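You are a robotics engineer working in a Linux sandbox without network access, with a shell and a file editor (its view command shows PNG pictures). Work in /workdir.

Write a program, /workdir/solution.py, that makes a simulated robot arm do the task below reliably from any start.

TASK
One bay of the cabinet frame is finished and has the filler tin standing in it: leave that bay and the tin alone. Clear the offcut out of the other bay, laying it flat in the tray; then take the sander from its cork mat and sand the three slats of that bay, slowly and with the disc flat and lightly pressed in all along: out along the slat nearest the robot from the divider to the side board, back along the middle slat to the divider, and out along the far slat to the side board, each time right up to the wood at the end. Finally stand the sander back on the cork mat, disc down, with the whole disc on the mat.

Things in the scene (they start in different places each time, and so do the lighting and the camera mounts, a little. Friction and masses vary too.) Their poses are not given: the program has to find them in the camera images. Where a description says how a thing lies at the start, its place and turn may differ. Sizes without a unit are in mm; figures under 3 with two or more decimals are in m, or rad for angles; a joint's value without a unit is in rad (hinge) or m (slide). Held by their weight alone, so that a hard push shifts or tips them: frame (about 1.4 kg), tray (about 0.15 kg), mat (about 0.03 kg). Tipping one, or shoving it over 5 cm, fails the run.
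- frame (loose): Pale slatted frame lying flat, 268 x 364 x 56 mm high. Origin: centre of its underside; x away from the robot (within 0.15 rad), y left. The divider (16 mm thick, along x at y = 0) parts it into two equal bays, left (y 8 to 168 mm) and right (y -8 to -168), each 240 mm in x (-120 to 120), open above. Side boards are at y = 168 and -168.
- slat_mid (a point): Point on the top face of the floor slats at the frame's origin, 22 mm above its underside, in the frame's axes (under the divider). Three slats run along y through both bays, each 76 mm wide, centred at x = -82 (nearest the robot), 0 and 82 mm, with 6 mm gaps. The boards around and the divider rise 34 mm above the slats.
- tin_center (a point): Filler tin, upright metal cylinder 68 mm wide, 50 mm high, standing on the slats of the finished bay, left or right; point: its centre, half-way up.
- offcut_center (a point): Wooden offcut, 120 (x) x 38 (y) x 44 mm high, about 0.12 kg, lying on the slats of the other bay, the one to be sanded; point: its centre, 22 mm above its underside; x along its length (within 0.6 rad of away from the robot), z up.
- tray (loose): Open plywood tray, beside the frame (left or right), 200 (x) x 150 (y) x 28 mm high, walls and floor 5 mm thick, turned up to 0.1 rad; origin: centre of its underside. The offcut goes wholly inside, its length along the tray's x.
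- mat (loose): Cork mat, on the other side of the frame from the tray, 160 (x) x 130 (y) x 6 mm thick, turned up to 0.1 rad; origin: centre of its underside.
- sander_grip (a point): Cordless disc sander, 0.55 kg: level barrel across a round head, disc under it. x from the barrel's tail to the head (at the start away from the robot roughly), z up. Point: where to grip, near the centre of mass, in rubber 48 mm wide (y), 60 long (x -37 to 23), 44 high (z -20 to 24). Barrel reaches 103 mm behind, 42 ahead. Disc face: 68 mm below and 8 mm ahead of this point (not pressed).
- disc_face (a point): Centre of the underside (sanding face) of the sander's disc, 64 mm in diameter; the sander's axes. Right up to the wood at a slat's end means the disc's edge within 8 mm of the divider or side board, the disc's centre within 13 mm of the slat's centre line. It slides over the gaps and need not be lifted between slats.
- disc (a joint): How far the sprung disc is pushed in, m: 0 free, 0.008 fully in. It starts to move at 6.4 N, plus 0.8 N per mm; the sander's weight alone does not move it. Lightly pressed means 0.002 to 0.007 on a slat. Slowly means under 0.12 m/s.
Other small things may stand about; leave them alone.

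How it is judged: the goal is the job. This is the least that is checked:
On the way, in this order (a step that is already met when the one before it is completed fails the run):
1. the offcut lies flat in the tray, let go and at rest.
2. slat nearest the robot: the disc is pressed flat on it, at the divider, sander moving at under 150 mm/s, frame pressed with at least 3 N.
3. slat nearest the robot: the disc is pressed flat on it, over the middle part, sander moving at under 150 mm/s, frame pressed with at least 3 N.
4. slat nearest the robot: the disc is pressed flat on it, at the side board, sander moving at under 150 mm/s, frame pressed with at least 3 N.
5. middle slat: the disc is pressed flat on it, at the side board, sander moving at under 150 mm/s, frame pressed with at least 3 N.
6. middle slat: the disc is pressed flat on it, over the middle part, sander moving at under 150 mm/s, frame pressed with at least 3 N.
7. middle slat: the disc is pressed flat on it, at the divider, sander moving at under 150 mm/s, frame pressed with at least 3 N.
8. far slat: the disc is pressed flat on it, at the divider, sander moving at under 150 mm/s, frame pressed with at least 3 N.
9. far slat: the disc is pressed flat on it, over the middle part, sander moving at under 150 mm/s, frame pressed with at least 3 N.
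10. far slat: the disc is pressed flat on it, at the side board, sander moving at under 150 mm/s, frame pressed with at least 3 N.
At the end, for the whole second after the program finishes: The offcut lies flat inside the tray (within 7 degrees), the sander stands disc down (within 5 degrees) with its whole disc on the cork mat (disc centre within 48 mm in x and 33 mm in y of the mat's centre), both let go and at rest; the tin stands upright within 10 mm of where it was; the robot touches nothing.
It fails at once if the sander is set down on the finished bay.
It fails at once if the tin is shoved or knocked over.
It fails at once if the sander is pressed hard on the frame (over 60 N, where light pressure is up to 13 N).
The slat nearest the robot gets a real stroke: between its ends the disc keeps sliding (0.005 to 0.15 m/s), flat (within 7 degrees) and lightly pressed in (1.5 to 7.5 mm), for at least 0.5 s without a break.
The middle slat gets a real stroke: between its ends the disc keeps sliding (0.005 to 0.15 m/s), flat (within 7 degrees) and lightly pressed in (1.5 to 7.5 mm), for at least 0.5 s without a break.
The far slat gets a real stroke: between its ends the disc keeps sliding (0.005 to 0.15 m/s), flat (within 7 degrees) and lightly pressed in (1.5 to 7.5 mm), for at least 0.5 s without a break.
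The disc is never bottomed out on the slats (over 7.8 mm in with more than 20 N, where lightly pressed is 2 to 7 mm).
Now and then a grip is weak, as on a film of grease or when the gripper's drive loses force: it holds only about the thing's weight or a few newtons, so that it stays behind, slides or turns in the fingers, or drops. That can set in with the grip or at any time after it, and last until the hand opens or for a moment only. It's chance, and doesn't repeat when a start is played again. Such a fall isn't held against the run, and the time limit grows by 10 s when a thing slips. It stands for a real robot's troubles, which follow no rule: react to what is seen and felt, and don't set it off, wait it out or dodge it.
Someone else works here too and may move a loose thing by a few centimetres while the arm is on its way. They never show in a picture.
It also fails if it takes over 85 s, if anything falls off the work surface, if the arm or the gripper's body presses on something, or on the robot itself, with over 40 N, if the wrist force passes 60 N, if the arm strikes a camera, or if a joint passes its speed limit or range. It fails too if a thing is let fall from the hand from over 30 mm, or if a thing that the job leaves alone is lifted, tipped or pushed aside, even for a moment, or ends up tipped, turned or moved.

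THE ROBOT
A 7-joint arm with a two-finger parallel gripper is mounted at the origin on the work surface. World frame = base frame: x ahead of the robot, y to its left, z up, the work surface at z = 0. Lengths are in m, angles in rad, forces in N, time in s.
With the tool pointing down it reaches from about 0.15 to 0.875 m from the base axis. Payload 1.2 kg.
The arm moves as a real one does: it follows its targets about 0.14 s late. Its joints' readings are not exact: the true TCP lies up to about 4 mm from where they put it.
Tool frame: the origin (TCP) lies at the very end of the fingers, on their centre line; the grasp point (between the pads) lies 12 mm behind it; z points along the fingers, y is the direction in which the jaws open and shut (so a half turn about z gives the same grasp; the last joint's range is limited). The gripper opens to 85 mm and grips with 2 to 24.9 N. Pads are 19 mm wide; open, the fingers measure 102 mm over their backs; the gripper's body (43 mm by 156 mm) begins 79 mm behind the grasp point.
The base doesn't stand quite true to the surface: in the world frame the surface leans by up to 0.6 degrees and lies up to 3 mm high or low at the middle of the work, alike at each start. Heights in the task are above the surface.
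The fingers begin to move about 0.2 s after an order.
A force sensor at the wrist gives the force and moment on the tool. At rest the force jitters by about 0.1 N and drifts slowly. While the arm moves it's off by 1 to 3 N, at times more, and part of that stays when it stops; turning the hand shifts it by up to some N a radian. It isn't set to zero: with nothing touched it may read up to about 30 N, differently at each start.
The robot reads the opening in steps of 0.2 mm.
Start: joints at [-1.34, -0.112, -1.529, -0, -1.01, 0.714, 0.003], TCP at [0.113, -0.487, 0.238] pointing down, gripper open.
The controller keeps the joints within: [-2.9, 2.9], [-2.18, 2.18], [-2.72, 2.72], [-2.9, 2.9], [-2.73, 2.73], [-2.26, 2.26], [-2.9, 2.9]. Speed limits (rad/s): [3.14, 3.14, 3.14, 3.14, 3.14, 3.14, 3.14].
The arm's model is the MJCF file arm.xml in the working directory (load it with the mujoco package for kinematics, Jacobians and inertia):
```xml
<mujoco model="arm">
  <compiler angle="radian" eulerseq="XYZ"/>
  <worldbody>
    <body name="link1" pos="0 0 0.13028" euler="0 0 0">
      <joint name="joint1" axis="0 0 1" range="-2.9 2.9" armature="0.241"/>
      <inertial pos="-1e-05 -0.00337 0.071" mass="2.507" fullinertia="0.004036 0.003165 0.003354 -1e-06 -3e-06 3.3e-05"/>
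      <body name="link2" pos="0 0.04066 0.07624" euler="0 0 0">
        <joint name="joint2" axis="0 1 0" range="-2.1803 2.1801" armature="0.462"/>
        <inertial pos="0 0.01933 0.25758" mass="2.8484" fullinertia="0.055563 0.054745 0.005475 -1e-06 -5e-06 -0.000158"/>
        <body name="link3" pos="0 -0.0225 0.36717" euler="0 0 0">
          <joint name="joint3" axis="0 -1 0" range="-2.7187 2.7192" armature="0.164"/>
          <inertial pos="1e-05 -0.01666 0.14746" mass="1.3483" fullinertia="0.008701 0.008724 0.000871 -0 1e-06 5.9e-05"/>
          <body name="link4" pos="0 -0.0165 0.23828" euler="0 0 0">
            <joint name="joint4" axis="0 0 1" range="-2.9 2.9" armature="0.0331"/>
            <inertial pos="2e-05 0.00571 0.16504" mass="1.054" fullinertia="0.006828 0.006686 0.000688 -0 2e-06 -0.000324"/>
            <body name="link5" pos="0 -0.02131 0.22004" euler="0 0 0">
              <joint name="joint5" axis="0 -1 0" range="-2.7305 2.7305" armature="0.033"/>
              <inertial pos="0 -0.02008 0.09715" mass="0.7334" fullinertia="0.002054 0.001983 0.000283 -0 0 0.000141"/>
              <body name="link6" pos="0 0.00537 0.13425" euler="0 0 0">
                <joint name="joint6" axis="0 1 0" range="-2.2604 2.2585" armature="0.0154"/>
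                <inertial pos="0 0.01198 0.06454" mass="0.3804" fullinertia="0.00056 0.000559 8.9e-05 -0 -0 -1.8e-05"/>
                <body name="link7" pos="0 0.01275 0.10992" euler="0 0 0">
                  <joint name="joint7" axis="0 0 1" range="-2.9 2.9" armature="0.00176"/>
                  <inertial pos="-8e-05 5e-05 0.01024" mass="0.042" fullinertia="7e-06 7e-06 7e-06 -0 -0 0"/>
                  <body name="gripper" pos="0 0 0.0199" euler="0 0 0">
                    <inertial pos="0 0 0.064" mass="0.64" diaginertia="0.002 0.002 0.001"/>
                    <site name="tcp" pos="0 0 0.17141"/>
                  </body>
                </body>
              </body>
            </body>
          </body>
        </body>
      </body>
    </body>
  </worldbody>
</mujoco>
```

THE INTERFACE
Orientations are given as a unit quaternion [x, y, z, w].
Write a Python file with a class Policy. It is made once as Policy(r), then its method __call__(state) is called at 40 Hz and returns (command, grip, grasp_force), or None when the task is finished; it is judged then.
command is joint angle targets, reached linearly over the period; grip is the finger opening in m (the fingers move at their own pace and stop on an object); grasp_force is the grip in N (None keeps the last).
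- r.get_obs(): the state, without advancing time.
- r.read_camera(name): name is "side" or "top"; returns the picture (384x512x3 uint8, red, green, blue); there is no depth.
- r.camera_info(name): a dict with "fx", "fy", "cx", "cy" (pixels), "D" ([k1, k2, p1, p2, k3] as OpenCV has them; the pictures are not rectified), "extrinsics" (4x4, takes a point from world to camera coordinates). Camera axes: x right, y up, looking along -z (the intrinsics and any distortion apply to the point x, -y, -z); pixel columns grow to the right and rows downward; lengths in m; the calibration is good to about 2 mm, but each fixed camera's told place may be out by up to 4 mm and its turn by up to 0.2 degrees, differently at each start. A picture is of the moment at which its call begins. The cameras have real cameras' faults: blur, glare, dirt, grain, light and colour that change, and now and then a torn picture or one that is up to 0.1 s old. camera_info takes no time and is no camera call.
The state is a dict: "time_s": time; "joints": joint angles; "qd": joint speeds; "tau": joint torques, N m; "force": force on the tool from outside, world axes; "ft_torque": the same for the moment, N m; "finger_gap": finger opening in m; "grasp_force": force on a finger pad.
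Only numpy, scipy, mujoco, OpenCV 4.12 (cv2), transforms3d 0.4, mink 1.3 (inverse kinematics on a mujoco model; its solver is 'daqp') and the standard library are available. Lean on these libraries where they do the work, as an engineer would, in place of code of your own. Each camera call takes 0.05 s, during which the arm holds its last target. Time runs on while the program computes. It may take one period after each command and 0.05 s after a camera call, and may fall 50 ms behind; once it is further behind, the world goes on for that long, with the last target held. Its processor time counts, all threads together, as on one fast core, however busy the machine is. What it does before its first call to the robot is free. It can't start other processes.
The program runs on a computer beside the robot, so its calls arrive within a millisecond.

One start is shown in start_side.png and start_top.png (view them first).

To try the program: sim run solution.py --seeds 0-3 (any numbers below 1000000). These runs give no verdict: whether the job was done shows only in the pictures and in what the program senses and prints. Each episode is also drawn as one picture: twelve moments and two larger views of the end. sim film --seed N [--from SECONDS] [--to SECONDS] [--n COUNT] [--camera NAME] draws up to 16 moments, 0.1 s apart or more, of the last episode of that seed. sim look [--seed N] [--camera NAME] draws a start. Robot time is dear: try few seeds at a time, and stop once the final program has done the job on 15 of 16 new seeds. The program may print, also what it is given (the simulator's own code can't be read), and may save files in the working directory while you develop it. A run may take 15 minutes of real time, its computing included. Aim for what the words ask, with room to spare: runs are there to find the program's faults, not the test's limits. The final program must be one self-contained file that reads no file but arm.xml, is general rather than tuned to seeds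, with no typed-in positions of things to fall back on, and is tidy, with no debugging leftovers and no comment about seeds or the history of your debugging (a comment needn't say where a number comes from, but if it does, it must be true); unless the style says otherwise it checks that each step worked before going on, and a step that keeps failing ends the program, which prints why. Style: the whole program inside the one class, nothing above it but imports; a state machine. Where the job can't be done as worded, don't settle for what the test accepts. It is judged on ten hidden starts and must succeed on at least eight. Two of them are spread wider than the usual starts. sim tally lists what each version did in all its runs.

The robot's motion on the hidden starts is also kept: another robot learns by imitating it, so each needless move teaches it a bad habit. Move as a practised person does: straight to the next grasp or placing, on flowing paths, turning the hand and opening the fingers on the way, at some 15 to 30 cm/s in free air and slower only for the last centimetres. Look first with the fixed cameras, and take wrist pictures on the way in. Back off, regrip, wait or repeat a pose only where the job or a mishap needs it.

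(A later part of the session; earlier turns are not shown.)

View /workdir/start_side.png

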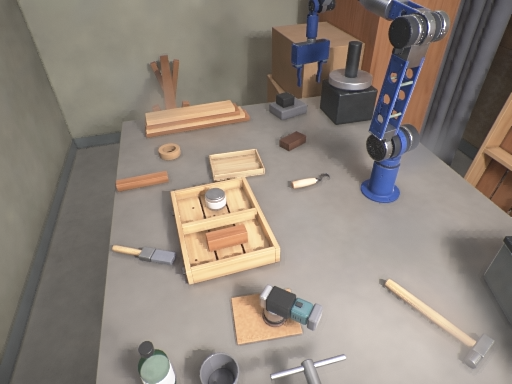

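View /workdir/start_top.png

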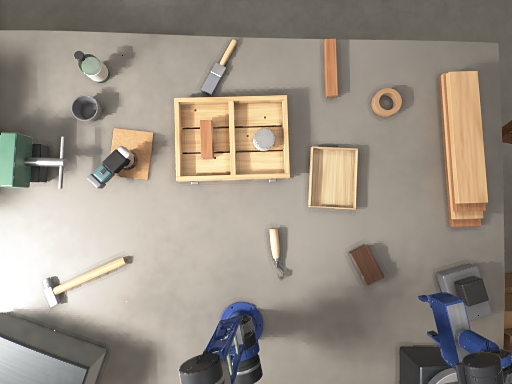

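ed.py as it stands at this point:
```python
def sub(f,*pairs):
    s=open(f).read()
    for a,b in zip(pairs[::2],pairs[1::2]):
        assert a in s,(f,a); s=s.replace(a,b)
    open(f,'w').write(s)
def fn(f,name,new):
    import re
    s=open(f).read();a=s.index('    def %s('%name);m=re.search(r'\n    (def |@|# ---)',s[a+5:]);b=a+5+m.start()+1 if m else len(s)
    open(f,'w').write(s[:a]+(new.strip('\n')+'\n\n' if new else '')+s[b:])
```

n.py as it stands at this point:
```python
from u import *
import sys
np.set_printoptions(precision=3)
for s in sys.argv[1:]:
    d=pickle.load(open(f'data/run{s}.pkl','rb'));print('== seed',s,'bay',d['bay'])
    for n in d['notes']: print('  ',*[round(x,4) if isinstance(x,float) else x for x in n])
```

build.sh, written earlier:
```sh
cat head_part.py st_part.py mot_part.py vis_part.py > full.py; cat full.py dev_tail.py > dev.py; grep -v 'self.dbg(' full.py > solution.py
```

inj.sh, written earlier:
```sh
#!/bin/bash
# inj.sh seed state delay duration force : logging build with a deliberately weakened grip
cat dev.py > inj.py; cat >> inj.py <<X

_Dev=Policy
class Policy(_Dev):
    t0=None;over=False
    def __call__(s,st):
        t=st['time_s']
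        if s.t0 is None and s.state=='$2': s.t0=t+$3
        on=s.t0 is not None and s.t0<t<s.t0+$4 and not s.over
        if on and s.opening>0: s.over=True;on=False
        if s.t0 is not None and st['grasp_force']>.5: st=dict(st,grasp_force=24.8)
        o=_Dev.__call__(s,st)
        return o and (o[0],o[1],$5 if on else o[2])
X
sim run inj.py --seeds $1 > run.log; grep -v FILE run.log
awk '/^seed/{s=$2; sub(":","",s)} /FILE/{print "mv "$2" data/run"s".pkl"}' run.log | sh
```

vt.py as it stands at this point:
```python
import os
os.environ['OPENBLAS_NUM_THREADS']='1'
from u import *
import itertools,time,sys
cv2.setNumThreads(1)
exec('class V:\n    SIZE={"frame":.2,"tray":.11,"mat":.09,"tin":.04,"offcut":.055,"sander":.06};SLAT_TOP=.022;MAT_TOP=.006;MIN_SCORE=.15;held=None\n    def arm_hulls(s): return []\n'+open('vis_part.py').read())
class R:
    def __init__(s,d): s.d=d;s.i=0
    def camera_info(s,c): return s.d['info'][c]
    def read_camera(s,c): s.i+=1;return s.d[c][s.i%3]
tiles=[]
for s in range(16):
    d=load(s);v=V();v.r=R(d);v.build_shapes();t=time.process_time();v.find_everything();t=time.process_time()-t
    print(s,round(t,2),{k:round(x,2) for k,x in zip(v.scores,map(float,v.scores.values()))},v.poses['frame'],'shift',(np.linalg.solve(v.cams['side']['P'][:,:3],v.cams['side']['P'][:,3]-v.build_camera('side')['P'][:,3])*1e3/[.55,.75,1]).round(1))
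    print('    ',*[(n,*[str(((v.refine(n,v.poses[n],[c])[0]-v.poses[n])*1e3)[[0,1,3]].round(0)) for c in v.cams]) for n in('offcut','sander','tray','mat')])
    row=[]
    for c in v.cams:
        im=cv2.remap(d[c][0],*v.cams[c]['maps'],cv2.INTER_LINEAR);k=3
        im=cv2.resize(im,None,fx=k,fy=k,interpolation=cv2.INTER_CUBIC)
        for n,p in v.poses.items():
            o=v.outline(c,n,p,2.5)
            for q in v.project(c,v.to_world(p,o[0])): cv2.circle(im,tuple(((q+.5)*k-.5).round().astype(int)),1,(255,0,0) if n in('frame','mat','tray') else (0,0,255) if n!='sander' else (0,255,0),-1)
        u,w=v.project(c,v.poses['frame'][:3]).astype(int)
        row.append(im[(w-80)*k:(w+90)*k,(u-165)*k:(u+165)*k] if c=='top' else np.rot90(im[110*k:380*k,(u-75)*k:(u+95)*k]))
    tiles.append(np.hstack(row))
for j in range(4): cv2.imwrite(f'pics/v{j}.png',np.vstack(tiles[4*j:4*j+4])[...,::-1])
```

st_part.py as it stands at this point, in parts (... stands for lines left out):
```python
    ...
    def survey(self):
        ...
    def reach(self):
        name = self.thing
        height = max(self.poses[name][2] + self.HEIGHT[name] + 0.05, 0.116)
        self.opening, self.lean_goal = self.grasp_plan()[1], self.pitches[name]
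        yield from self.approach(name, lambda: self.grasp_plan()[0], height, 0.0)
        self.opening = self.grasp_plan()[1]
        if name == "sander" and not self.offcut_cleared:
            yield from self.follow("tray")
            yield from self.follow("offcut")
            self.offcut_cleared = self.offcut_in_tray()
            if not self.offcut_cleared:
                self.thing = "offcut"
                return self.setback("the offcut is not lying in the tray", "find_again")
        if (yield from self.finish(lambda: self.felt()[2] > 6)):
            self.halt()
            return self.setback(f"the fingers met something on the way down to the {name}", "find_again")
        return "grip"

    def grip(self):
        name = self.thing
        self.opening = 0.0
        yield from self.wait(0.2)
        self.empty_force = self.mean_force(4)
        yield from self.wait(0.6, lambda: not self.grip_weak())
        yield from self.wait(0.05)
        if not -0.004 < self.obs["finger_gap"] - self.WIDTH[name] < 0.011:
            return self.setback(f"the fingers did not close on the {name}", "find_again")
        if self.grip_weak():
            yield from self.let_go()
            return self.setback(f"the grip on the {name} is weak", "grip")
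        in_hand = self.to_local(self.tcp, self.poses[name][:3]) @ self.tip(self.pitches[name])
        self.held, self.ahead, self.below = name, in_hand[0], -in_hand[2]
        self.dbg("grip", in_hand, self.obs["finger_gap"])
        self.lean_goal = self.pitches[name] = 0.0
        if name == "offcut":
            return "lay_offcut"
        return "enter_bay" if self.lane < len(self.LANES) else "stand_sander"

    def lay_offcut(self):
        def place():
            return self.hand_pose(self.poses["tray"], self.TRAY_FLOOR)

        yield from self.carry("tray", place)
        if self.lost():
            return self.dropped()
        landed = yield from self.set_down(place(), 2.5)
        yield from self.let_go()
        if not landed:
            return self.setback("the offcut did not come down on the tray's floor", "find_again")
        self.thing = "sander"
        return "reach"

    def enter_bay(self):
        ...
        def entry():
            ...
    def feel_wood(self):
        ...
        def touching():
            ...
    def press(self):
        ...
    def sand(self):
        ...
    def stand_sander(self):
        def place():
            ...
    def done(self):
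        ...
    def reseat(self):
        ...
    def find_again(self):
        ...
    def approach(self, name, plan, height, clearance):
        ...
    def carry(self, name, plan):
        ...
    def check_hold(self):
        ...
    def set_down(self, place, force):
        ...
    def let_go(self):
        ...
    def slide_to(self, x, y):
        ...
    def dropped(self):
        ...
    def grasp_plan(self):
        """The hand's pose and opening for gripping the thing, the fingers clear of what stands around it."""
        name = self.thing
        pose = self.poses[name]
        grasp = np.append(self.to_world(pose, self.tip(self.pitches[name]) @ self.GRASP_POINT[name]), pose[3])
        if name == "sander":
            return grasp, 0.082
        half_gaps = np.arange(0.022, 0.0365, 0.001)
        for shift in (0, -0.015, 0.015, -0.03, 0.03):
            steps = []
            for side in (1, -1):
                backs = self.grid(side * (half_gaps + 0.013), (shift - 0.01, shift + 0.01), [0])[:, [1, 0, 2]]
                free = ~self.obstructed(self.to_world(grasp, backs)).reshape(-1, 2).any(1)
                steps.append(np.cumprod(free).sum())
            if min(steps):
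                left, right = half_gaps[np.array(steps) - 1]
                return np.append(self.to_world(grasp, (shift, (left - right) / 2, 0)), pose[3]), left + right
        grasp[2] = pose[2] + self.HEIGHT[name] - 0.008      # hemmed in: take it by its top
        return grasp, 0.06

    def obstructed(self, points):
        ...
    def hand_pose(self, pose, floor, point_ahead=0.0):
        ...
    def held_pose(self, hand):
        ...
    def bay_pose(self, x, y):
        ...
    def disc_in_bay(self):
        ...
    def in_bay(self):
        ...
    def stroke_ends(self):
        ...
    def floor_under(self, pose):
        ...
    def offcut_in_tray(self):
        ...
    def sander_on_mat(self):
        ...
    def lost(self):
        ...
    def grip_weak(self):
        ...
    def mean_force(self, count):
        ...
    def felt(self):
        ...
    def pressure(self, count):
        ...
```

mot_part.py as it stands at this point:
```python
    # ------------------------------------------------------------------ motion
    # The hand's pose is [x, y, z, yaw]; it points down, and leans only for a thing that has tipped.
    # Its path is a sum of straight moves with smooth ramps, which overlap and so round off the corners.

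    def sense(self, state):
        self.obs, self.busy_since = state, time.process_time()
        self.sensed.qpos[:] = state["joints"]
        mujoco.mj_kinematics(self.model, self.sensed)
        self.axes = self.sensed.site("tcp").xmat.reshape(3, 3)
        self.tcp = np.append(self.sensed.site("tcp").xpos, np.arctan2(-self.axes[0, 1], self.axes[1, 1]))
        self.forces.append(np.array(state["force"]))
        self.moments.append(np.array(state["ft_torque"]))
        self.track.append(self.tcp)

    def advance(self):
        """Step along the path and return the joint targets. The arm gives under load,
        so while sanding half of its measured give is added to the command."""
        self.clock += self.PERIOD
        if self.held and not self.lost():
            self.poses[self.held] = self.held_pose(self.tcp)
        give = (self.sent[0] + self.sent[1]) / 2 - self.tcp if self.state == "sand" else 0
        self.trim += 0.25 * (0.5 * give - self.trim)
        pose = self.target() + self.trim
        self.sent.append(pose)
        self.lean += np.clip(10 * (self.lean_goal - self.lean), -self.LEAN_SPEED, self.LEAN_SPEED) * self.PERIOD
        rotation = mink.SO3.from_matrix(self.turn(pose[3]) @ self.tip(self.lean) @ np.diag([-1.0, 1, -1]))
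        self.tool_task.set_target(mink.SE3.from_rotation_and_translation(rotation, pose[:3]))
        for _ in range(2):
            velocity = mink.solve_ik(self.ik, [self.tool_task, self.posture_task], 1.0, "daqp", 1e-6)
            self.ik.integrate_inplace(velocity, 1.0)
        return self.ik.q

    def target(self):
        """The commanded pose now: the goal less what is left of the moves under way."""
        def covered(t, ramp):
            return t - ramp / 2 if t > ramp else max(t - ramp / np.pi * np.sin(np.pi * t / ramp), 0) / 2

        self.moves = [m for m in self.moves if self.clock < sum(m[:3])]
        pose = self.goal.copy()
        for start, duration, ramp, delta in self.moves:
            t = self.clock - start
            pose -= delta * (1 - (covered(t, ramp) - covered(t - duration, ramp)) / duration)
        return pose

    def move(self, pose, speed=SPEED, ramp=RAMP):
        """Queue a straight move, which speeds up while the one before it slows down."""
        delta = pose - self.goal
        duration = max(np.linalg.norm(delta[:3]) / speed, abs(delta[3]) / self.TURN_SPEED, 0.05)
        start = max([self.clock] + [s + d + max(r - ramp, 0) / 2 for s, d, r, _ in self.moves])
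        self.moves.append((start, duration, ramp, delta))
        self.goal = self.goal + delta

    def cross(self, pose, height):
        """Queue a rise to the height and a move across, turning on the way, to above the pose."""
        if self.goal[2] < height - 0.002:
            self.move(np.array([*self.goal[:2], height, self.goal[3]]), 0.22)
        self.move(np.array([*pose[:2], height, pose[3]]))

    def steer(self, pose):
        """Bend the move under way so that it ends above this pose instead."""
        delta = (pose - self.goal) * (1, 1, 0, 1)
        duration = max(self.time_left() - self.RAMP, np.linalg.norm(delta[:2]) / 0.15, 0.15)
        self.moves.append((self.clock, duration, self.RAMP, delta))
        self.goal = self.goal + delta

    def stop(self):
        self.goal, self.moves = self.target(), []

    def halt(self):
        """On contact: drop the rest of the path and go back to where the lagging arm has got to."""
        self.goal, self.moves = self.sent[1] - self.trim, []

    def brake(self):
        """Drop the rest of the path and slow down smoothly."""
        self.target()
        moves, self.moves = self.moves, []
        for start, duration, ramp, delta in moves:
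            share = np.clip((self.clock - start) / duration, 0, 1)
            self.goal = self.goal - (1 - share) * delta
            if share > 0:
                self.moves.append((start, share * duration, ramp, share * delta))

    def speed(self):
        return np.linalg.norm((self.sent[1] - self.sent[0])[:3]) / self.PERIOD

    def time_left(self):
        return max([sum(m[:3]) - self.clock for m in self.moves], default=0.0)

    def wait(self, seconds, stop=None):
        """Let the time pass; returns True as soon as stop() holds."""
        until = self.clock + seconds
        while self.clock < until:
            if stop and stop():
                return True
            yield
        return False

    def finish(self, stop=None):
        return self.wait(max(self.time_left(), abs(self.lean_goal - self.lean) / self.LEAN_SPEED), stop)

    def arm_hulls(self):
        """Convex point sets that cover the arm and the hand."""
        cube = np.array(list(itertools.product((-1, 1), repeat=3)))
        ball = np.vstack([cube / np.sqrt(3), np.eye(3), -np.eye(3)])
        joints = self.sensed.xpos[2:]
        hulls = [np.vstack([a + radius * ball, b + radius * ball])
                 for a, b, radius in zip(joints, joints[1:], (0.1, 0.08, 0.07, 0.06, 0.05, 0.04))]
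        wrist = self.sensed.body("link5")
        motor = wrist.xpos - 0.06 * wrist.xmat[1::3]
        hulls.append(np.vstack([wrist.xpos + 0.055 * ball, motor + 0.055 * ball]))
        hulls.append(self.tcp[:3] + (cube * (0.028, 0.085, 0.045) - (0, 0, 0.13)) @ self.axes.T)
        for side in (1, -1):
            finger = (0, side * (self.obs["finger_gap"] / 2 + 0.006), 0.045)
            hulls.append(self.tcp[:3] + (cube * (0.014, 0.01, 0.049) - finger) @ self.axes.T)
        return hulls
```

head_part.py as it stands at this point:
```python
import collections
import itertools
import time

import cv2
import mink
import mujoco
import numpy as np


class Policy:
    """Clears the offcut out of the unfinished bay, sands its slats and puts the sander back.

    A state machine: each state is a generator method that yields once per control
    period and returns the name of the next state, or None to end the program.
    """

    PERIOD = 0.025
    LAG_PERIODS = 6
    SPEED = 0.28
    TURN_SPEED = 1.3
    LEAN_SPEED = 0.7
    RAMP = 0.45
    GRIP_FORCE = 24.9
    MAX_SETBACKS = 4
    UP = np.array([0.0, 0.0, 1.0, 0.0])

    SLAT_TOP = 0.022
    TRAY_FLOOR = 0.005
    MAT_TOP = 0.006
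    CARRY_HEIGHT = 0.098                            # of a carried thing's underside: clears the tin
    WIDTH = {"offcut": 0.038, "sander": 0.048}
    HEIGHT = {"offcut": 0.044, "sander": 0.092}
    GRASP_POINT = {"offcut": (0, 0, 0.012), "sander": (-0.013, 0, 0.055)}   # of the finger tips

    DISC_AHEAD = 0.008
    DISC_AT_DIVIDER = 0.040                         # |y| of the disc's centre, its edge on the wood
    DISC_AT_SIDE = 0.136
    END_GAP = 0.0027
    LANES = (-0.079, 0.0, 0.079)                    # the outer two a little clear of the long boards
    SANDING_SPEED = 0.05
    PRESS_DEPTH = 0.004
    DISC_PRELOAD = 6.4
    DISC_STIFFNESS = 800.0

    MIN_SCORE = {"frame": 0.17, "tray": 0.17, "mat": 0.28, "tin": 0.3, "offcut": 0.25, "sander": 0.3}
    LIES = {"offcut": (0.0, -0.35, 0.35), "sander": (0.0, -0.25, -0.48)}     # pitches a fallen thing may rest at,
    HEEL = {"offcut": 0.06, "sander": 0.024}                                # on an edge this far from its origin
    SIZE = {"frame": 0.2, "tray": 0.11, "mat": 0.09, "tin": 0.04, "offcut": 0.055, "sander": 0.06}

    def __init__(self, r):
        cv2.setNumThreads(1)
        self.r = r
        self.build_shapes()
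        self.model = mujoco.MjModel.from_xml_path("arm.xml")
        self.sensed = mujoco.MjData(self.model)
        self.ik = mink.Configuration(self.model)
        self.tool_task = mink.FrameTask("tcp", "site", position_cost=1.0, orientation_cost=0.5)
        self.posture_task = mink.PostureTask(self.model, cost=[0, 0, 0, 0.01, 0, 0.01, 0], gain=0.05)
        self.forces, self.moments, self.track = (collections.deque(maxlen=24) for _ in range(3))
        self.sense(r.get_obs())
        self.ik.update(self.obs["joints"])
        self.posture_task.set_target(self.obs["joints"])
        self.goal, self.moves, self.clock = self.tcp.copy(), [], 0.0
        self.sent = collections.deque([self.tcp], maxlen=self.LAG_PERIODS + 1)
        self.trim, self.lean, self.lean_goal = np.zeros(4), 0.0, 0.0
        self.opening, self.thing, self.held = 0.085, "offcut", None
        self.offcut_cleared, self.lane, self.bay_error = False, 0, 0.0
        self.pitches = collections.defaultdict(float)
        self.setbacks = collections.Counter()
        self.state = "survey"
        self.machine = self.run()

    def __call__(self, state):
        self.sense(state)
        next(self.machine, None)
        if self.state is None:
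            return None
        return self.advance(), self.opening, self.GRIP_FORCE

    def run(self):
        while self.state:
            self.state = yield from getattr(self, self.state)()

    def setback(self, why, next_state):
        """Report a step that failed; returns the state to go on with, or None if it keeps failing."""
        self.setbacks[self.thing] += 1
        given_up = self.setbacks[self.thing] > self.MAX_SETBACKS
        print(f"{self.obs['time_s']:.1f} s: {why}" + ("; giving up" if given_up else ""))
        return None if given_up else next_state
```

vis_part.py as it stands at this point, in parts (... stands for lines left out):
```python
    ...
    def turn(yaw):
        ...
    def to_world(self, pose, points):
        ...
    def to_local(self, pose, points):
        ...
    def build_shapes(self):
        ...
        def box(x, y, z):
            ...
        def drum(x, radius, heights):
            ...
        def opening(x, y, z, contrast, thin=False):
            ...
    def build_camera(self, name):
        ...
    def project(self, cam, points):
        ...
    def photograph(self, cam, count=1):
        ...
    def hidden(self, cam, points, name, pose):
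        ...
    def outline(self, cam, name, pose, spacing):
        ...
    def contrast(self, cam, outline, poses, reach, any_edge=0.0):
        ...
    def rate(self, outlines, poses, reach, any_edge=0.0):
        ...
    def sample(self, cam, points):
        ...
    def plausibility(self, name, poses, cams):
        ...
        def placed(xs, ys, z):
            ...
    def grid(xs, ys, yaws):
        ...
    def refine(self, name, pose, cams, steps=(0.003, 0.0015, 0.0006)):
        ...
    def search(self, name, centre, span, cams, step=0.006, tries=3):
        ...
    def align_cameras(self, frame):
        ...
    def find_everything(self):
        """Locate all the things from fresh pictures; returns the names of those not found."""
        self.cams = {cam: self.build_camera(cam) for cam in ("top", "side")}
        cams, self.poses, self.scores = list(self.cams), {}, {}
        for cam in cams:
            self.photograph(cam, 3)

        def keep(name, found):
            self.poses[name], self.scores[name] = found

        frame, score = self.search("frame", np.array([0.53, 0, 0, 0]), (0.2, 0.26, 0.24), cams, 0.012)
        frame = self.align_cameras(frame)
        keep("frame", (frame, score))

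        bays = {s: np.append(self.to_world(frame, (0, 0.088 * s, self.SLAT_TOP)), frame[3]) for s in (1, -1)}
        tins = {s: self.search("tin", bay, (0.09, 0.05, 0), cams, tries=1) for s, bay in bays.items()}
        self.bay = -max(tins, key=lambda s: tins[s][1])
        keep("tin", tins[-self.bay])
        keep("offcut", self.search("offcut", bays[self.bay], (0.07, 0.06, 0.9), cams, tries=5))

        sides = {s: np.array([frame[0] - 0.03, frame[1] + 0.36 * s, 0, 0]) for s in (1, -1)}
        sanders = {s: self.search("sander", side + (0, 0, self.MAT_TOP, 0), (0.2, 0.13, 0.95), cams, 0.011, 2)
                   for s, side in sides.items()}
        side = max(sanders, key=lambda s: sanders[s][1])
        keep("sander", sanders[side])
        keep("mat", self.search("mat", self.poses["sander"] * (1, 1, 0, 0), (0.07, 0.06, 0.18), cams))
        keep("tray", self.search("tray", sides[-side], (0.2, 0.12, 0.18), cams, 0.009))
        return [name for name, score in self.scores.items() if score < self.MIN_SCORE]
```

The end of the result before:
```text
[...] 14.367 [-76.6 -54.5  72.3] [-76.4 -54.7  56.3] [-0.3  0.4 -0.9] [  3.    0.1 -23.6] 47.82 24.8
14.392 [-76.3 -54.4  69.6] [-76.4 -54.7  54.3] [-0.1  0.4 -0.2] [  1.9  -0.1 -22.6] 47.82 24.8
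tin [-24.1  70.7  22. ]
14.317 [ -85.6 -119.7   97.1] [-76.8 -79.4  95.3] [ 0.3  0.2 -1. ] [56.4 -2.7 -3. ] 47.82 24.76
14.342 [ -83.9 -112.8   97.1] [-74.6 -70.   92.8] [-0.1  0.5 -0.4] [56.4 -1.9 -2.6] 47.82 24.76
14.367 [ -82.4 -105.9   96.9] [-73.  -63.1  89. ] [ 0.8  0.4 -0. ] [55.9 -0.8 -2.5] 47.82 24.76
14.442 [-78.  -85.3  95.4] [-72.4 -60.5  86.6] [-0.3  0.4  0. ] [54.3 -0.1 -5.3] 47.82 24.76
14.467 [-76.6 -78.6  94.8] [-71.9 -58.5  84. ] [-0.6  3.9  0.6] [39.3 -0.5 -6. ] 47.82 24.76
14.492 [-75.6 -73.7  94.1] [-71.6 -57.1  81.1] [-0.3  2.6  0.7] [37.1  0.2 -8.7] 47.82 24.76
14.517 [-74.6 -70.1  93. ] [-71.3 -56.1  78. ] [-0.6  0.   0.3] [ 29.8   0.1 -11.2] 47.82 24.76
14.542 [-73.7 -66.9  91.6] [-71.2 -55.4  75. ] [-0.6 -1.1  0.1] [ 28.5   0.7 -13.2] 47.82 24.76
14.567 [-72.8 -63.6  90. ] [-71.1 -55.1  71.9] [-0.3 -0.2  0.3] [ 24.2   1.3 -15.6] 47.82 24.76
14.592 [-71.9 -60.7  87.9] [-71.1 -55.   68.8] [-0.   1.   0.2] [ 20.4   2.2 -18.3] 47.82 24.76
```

```bash
cd /workdir; python - <<'E'
from ed import *
H,S,M,V='head_part.py','st_part.py','mot_part.py','vis_part.py'
sub(S,'''        yield from self.wait(0.6, lambda: not self.grip_weak())
        yield from self.wait(0.05)
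''','''        yield from self.wait(0.15)
        yield from self.wait(1.0, lambda: self.gaps[-3] - self.gaps[-1] < 0.0005)
''','''        landed = yield from self.set_down(place(), 2.5)
''','''        landed = yield from self.set_down(place(), 2.5)
        if not landed and not self.lost():
            yield from self.glance("top", "side")
            if (yield from self.follow("tray")):
                return self.setback("the tray was moved at the last moment", "lay_offcut")
''')
sub(M,'        self.track.append','        self.gaps.append(state["finger_gap"])\n        self.track.append')
fn(H,'__init__','''
    def __init__(self, r):
        cv2.setNumThreads(1)
        self.r = r
        self.build_shapes()
        self.cams, self.poses, self.scores = {}, {}, {}
        self.pitches = collections.defaultdict(float)

        self.model = mujoco.MjModel.from_xml_path("arm.xml")
        self.sensed = mujoco.MjData(self.model)
        self.ik = mink.Configuration(self.model)
        self.tool_task = mink.FrameTask("tcp", "site", position_cost=1.0, orientation_cost=0.5)
        self.posture_task = mink.PostureTask(self.model, cost=[0, 0, 0, 0.01, 0, 0.01, 0], gain=0.05)
        self.forces, self.moments, self.gaps, self.track = (collections.deque(maxlen=24) for _ in range(4))
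        self.sense(r.get_obs())
        self.ik.update(self.obs["joints"])
        self.posture_task.set_target(self.obs["joints"])

        self.goal, self.moves, self.clock = self.tcp.copy(), [], 0.0
        self.sent = collections.deque([self.tcp] * (self.LAG_PERIODS + 1), maxlen=self.LAG_PERIODS + 1)
        self.trim, self.lean, self.lean_goal, self.opening = np.zeros(4), 0.0, 0.0, 0.085

        self.thing, self.held, self.gripped_askew = "offcut", None, False
        self.ahead = self.below = 0.0       # from the finger tips to the held thing's origin
        self.bay, self.bay_error = 0, 0.0   # side to be sanded (1 left, -1 right); felt less seen y of its ends
        self.offcut_cleared, self.lane = False, 0
        self.setbacks = collections.Counter()
        self.state = "survey"
        self.machine = self.run()
''')
sub(V,'(0.2, 0.13, 0.95)','(0.2, 0.14, 1.0)','0.36 * s','0.38 * s','(0.2, 0.12, 0.18)','(0.2, 0.13, 0.18)')
E
sh build.sh
mk(){ cat dev.py > inj.py; cat >> inj.py; }
rn(){ sim run inj.py --seeds $1 > run.log; grep -v -e FILE -e drawn run.log; awk '/^seed/{s=$2; sub(":","",s)} /FILE/{print "mv "$2" data/run"s".pkl"}' run.log | sh; }
mk <<'X'

_Dev=Policy
class Policy(_Dev):
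    t0=None
    def __call__(s,st):
        t=st['time_s'];o=_Dev.__call__(s,st)
        if s.t0 is None and s.state=='lay_offcut': s.t0=t+s.time_left()*(.25+.4*(abs(st['force'][0])*1e3%1));print('drop at',s.t0)
        return o and (o[0],.05 if s.t0 and s.t0<t<s.t0+.15 else o[1],o[2])
X
rn 25-27; python n.py 25 26 27 | grep -v -e 'follow.*False' -e corner -e inhand
mk <<'X'

_Dev=Policy
class Policy(_Dev):
    seen=set()
    def follow(s,n,cams=('top','side')):
        if len(cams)==1 and n not in s.seen and n!='tray':
            s.seen.add(n);a=len(s.seen)*2.1+s.bay;s.poses[n]=s.poses[n]+(.028*np.cos(a),.028*np.sin(a),0,.25 if n in s.WIDTH else 0)
        return _Dev.follow(s,n,cams)
X
rn 28-29; python n.py 28 29 | grep -e == -e follow -e grip -e divider
```

```text
seed 25: ran (41.61 s, 1.01 s of it while the program computed)
  peaks (forces smoothed over 0.04 s; joint_speed as a share of its limit): {'wrist_N': 7.55, 'joint_speed': 0.29}
  printed:
    drop at 5.105547984630789
    5.9 s: the offcut slipped out of the fingers
    job done
seed 26: ran (16.01 s, 0.68 s of it while the program computed)
  peaks (forces smoothed over 0.04 s; joint_speed as a share of its limit): {'wrist_N': 27.31, 'joint_speed': 0.28}
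  printed:
    drop at 4.656870170284026
    5.2 s: the offcut slipped out of the fingers
    8.0 s: the fingers met something on the way down to the offcut
    10.2 s: the fingers met something on the way down to the offcut
    12.5 s: the fingers met something on the way down to the offcut
    14.7 s: the fingers met something on the way down to the offcut; giving up
seed 27: ran (42.04 s, 1.29 s of it while the program computed)
  peaks (forces smoothed over 0.04 s; joint_speed as a share of its limit): {'wrist_N': 7.11, 'joint_speed': 0.25}; upsets: ['tray was moved 32 mm at 1.4 s']
  printed:
    drop at 5.3485293241733745
    5.9 s: the offcut slipped out of the fingers
    job done
3 run
== seed 25 bay 1
   4.33 grip [-0.     0.001 -0.012] 0.0379
   7.4 locate 
        0.51 0.48 [ 0.4649 -0.1304  0.022  -0.0912] 0.00 
        0.22 0.38 [ 0.4728 -0.1291  0.0426 -0.0326] -0.35 
        0.19 0.35 [ 0.4578 -0.1287  0.0426 -0.0817] 0.35
   8.72 locate 
        0.59 0.48 [ 0.4634 -0.1297  0.022  -0.0435] 0.00 
        0.30 0.40 [ 0.4727 -0.1293  0.0426 -0.0217] -0.35 
        0.22 0.33 [ 0.4565 -0.1292  0.0426 -0.038 ] 0.35
   8.96 follow tin True [-0.009 -0.017  0.     0.272] [0.548 0.794 0.548 0.794]
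   11.31 grip [-0.     0.    -0.036] 0.0434
   14.16 landed True 0.0015
   18.98 grip [ 0.013 -0.001 -0.055] 0.0478
   22.88 divider -0.0006
   23.91 touch 0.0015 [ 0.18   0.164 -5.476]
   38.77 landed True 0.0001
   40.2 locate 
        0.50 0.50 [0.37   0.2438 0.006  0.0195] 0.00 
        0.39 0.43 [0.3829 0.2509 0.0119 0.2195] -0.25 
        0.36 0.40 [0.3934 0.2584 0.0171 0.3795] -0.48
== seed 26 bay -1
   3.83 grip [-0.    -0.002 -0.012] 0.0381
   6.71 locate 
        0.56 0.49 [ 0.4687 -0.0434  0.022  -0.1047] 0.00 
        0.13 0.34 [ 0.4739 -0.0467  0.0426 -0.0665] -0.35 
        0.24 0.34 [ 0.4663 -0.0158  0.0426 -0.5274] 0.35
   9.12 locate 
        0.58 0.54 [ 0.4687 -0.043   0.022  -0.0351] 0.00 
        0.46 0.50 [ 0.4808 -0.0165  0.0426  0.3176] -0.35 
        0.51 0.56 [ 0.4705 -0.0111  0.0426 -0.6013] 0.35
   11.32 locate 
        0.57 0.54 [ 0.4687 -0.0424  0.022  -0.0365] 0.00 
        0.44 0.49 [ 0.4811 -0.015   0.0426  0.2666] -0.35 
        0.50 0.56 [ 0.4712 -0.0114  0.0426 -0.6005] 0.35
   13.57 locate 
        0.57 0.54 [ 0.4688 -0.0423  0.022  -0.0269] 0.00 
        0.45 0.50 [ 0.4805 -0.0163  0.0426  0.3298] -0.35 
        0.49 0.55 [ 0.4705 -0.0138  0.0426 -0.5637] 0.35
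== seed 27 bay 1
   4.32 grip [ 0.     0.001 -0.012] 0.0379
   5.84 follow tray True [-0.027  0.019  0.     0.008] [0.031 0.433 0.031 0.433]
   7.42 locate 
        0.48 0.57 [ 0.4262 -0.1898  0.022   0.0085] 0.00 
        0.27 0.42 [ 0.4369 -0.1833  0.0426  0.0262] -0.35 
        0.31 0.43 [ 0.4221 -0.1824  0.0426 -0.0569] 0.35
   8.78 locate 
        0.45 0.57 [ 0.426  -0.19    0.022   0.0085] 0.00 
        0.24 0.40 [ 0.4368 -0.1836  0.0426  0.0262] -0.35 
        0.28 0.44 [ 0.42   -0.1826  0.0426 -0.0678] 0.35
   11.57 grip [ 0.001 -0.001 -0.012] 0.0379
   14.12 landed True 0.001
   18.97 grip [ 0.012 -0.001 -0.055] 0.0478
   22.74 divider 0.0005
   23.77 touch 0.0015 [-0.061 -0.123 -5.297]
   39.2 landed True -0.0
   40.64 locate 
        0.52 0.52 [ 0.4387  0.2513  0.006  -0.0556] 0.00 
        0.40 0.44 [0.4547 0.2568 0.0119 0.1794] -0.25 
        0.34 0.38 [0.4548 0.2681 0.0171 0.5494] -0.48
seed 28: ran (37.57 s, 0.64 s of it while the program computed)
  peaks (forces smoothed over 0.04 s; joint_speed as a share of its limit): {'wrist_N': 7.21, 'joint_speed': 0.31}
  printed:
    job done
seed 29: ran (37.28 s, 0.61 s of it while the program computed)
  peaks (forces smoothed over 0.04 s; joint_speed as a share of its limit): {'wrist_N': 7.31, 'joint_speed': 0.24}
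  printed:
    job done
2 run
== seed 28 bay -1
   2.47 follow frame False [0. 0. 0. 0.] [0.523 0.523 0.523 0.523]
   2.49 follow offcut False [0. 0. 0. 0.] [0.623 0.623 1.02  1.02 ]
   2.99 follow offcut True [-0.014 -0.025  0.    -0.248] [0.316 0.645 0.708 1.044]
   3.22 follow offcut False [-0.001 -0.001  0.    -0.005] [0.57  0.567 0.759 0.751]
   5.02 grip [-0.     0.    -0.012] 0.0379
   5.99 follow tray False [0.    0.001 0.    0.003] [0.437 0.442 0.437 0.442]
   6.54 follow tray False [-0.004 -0.003  0.    -0.016] [0.421 0.415 0.421 0.415]
   10.72 follow sander False [ 0.    0.    0.   -0.01] [0.653 0.652 0.653 0.652]
   11.24 follow sander True [ 0.028  0.002  0.    -0.238] [0.246 0.631 0.246 0.631]
   11.44 follow sander False [-0.001 -0.004  0.    -0.085] [0.524 0.516 0.524 0.516]
   11.69 follow tray False [ 0.    -0.001  0.     0.   ] [0.493 0.493 0.493 0.493]
   11.72 follow offcut False [0.001 0.003 0.    0.016] [0.694 0.695 1.09  1.091]
   13.24 grip [ 0.013 -0.001 -0.055] 0.0478
   14.67 follow frame False [ 0.    -0.001  0.    -0.003] [0.499 0.495 0.499 0.495]
   15.19 follow frame True [-0.015  0.023  0.    -0.005] [-0.102  0.467 -0.102  0.467]
   15.42 follow frame False [0.    0.001 0.    0.003] [0.509 0.511 0.509 0.511]
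   17.74 divider 0.0023
   32.85 follow mat False [ 0.    -0.001  0.     0.007] [0.68  0.681 0.68  0.681]
   33.4 follow mat True [-0.012 -0.026  0.     0.   ] [0.094 0.729 0.094 0.729]
== seed 29 bay 1
   3.22 follow frame False [0.    0.    0.    0.003] [0.49 0.49 0.49 0.49]
   3.24 follow offcut False [0. 0. 0. 0.] [0.482 0.482 0.87  0.87 ]
   3.74 follow offcut True [ 0.025 -0.002  0.    -0.268] [0.156 0.421 0.447 0.722]
   3.94 follow offcut False [ 0.001 -0.001  0.     0.027] [0.381 0.38  0.423 0.415]
   5.74 grip [-0.     0.    -0.012] 0.0379
   7.34 follow tray False [-0.001 -0.001  0.    -0.014] [0.428 0.424 0.428 0.424]
   7.89 follow tray False [-0.002 -0.001  0.    -0.005] [0.438 0.441 0.438 0.441]
   11.99 follow sander False [0. 0. 0. 0.] [0.625 0.625 0.625 0.625]
   12.54 follow sander True [-0.012  0.025  0.    -0.268] [0.067 0.561 0.067 0.561]
   12.77 follow sander False [-0.    -0.002  0.     0.015] [0.433 0.441 0.433 0.441]
   13.02 follow tray False [ 0.    -0.001  0.     0.   ] [0.477 0.477 0.477 0.477]
   13.04 follow offcut False [0.002 0.001 0.    0.016] [0.626 0.622 0.99  0.987]
   14.57 grip [ 0.012 -0.001 -0.055] 0.0478
   15.64 follow frame False [0. 0. 0. 0.] [0.485 0.485 0.485 0.485]
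   16.17 follow frame True [-0.015 -0.024  0.     0.003] [-0.046  0.402 -0.046  0.402]
   16.39 follow frame False [ 0.     0.     0.    -0.003] [0.485 0.486 0.485 0.486]
   18.87 divider 0.0001
   32.55 follow mat False [ 0.001 -0.001  0.    -0.017] [0.61  0.613 0.61  0.613]
   33.15 follow mat True [ 0.028 -0.001  0.    -0.017] [0.374 0.76  0.374 0.76 ]
```

```bash
cd /workdir; python pv.py 26 5 10
```

View /workdir/pics/pv26.png

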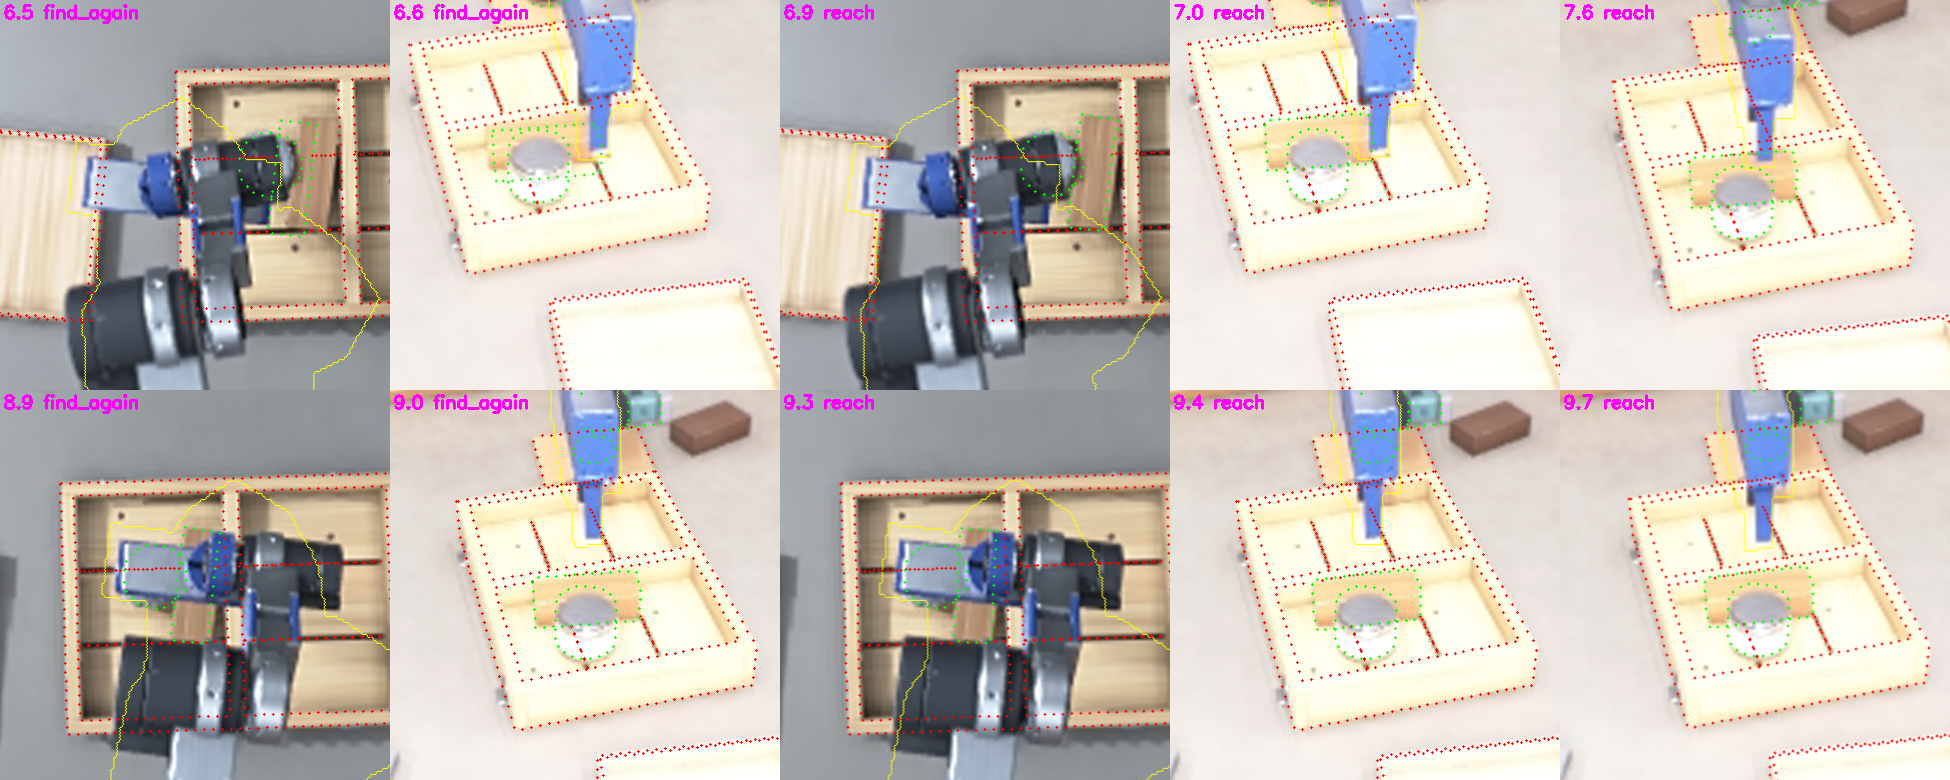

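```bash
cd /workdir; python - <<'E'
from ed import *
H,S,M,V='head_part.py','st_part.py','mot_part.py','vis_part.py'
sub(S,'''        for shift in (0, -0.015, 0.015, -0.03, 0.03):
''','''        heights = (grasp[2], pose[2] + self.HEIGHT[name] - 0.0075)      # if hemmed in, take it by its top
        for grasp[2], shift in itertools.product(heights, (0, -0.015, 0.015, -0.03, 0.03, -0.045, 0.045)):
''','''        grasp[2] = pose[2] + self.HEIGHT[name] - 0.008      # hemmed in: take it by its top
        return grasp, 0.06
''','''        return grasp, None
''','''        self.opening, self.lean_goal = self.grasp_plan()[1], self.pitches[name]
''','''        if not self.grasp_plan()[1]:
            return self.setback(f"there is no room for the fingers beside the {name}", "find_again")
        self.opening, self.lean_goal = self.grasp_plan()[1], self.pitches[name]
''','''        self.opening = self.grasp_plan()[1]
''','''        self.opening = self.grasp_plan()[1] or self.opening
''','''            return self.setback(f"the fingers met something on the way down to the {name}", "find_again")
''','''            if self.tcp[2] > self.grasp_plan()[0][2] + 0.003:
                return self.setback(f"the fingers met something on the way down to the {name}", "find_again")
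''','        for grasp[2], shift in','        for height, shift in','            steps = []\n','            grasp[2], steps = height, []\n')
E
sh build.sh
mk(){ cat dev.py > inj.py; cat >> inj.py; }
rn(){ sim run inj.py --seeds $1 > run.log; grep -v -e FILE -e drawn run.log; awk '/^seed/{s=$2; sub(":","",s)} /FILE/{print "mv "$2" data/run"s".pkl"}' run.log | sh; }
mk <<'X'

_Dev=Policy
class Policy(_Dev):
    def __call__(s,st):
        t=st['time_s'];o=_Dev.__call__(s,st)
        return o and (o[0],.05 if 4.657<t<4.807 else o[1],o[2])
X
rn 26; t(){ ./inj.sh "$@" | grep -v drawn; python n.py $1 | grep -v -e follow ; }; t 30 enter_bay 0 99 3; t 31 sand 3.2 0.5 2
```

```text
seed 26: ran (41.71 s, 1.16 s of it while the program computed)
  peaks (forces smoothed over 0.04 s; joint_speed as a share of its limit): {'wrist_N': 6.87, 'joint_speed': 0.29}
  printed:
    5.2 s: the offcut slipped out of the fingers
    job done
1 run
seed 30: ran (41.23 s, 0.7 s of it while the program computed)
  peaks (forces smoothed over 0.04 s; joint_speed as a share of its limit): {'wrist_N': 7.37, 'joint_speed': 0.24}
  printed:
    22.4 s: the disc is no longer lightly pressed
    job done
1 run
== seed 30 bay -1
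   4.47 grip [-0.     0.    -0.012] 0.0379
   6.75 inhand 0.6124 0.6015 [-0.002  0.     0.006] 0.034
   8.03 landed True -0.0018
   13.07 grip [ 0.013 -0.003 -0.055] 0.0478
   14.9 inhand 0.5609 0.5707 [0.002 0.    0.006] 0.0
   17.15 divider -0.003
   17.3 inhand 0.5258 0.5266 [0.002 0.    0.006] 0.0
   18.1 touch 0.0026 [ 0.262 -0.153 -4.812]
   21.35 corner [-0.082  0.132] 10.9104 0.0056 0.0
   22.6 inhand 0.6244 0.6252 [-0.002  0.     0.009] 0.034
   23.12 locate 
        0.42 0.42 [ 0.4375 -0.0428  0.022   0.0966] 0.00 
        0.33 0.37 [ 0.4452 -0.0258  0.0279  0.3566] -0.25 
        0.25 0.29 [ 0.4767 -0.0245  0.0331  0.3566] -0.48
   24.07 grip [ 0.013 -0.011 -0.055] 0.0478
   26.7 divider 0.001
   26.85 inhand 0.5775 0.5874 [0.003 0.    0.008] 0.0
   27.8 touch -0.0001 [ 0.171  0.114 -4.684]
   30.65 corner [-0.001  0.044] 10.2941 0.005 0.0
   33.1 corner [0.077 0.039] 10.8009 0.0054 0.0
   35.48 corner [0.077 0.132] 10.4733 0.0047 -0.0001
   37.15 inhand 0.6318 0.6379 [0.    0.    0.008] 0.0
   38.4 landed True 0.001
   39.83 locate 
        0.47 0.47 [ 0.4004 -0.2478  0.006  -0.0434] 0.00 
        0.40 0.44 [ 0.4138 -0.2368  0.0119  0.4766] -0.25 
        0.35 0.39 [ 0.4196 -0.2202  0.0171  0.8066] -0.48
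seed 31: ran (34.78 s, 0.38 s of it while the program computed)
  peaks (forces smoothed over 0.04 s; joint_speed as a share of its limit): {'wrist_N': 7.22, 'joint_speed': 0.22}; upsets: ['tray was moved 18 mm at 5.8 s']
  printed:
    job done
1 run
== seed 31 bay 1
   4.46 grip [ 0.     0.001 -0.012] 0.0379
   6.53 inhand 0.7957 0.8027 [0.002 0.    0.003] -0.034
   7.66 landed True 0.0018
   12.61 grip [ 0.012 -0.001 -0.055] 0.0478
   14.43 inhand 0.6738 0.6717 [0.    0.    0.006] 0.0
   16.43 divider -0.0001
   16.58 inhand 0.7279 0.7294 [-0.002  0.     0.003] 0.0
   17.48 touch 0.0015 [-0.096  0.078 -5.081]
   20.28 corner [-0.079  0.132] 9.9368 0.0039 0.0
   22.33 corner [-0.001  0.133] 8.4502 0.005 -0.0013
   24.61 corner [-0.     0.044] 9.5806 0.0059 -0.002
   26.73 corner [0.078 0.043] 9.5289 0.006 -0.002
   29.0 corner [0.079 0.132] 9.3918 0.006 -0.002
   30.68 inhand 0.6398 0.636 [-0.002  0.     0.008] -0.034
   32.0 landed True -0.0023
   33.38 locate 
        0.54 0.54 [ 0.4558  0.254   0.006  -0.0068] 0.00 
        0.37 0.41 [0.4685 0.2619 0.0119 0.2882] -0.25 
        0.28 0.32 [0.4647 0.2693 0.0171 0.4682] -0.48
```

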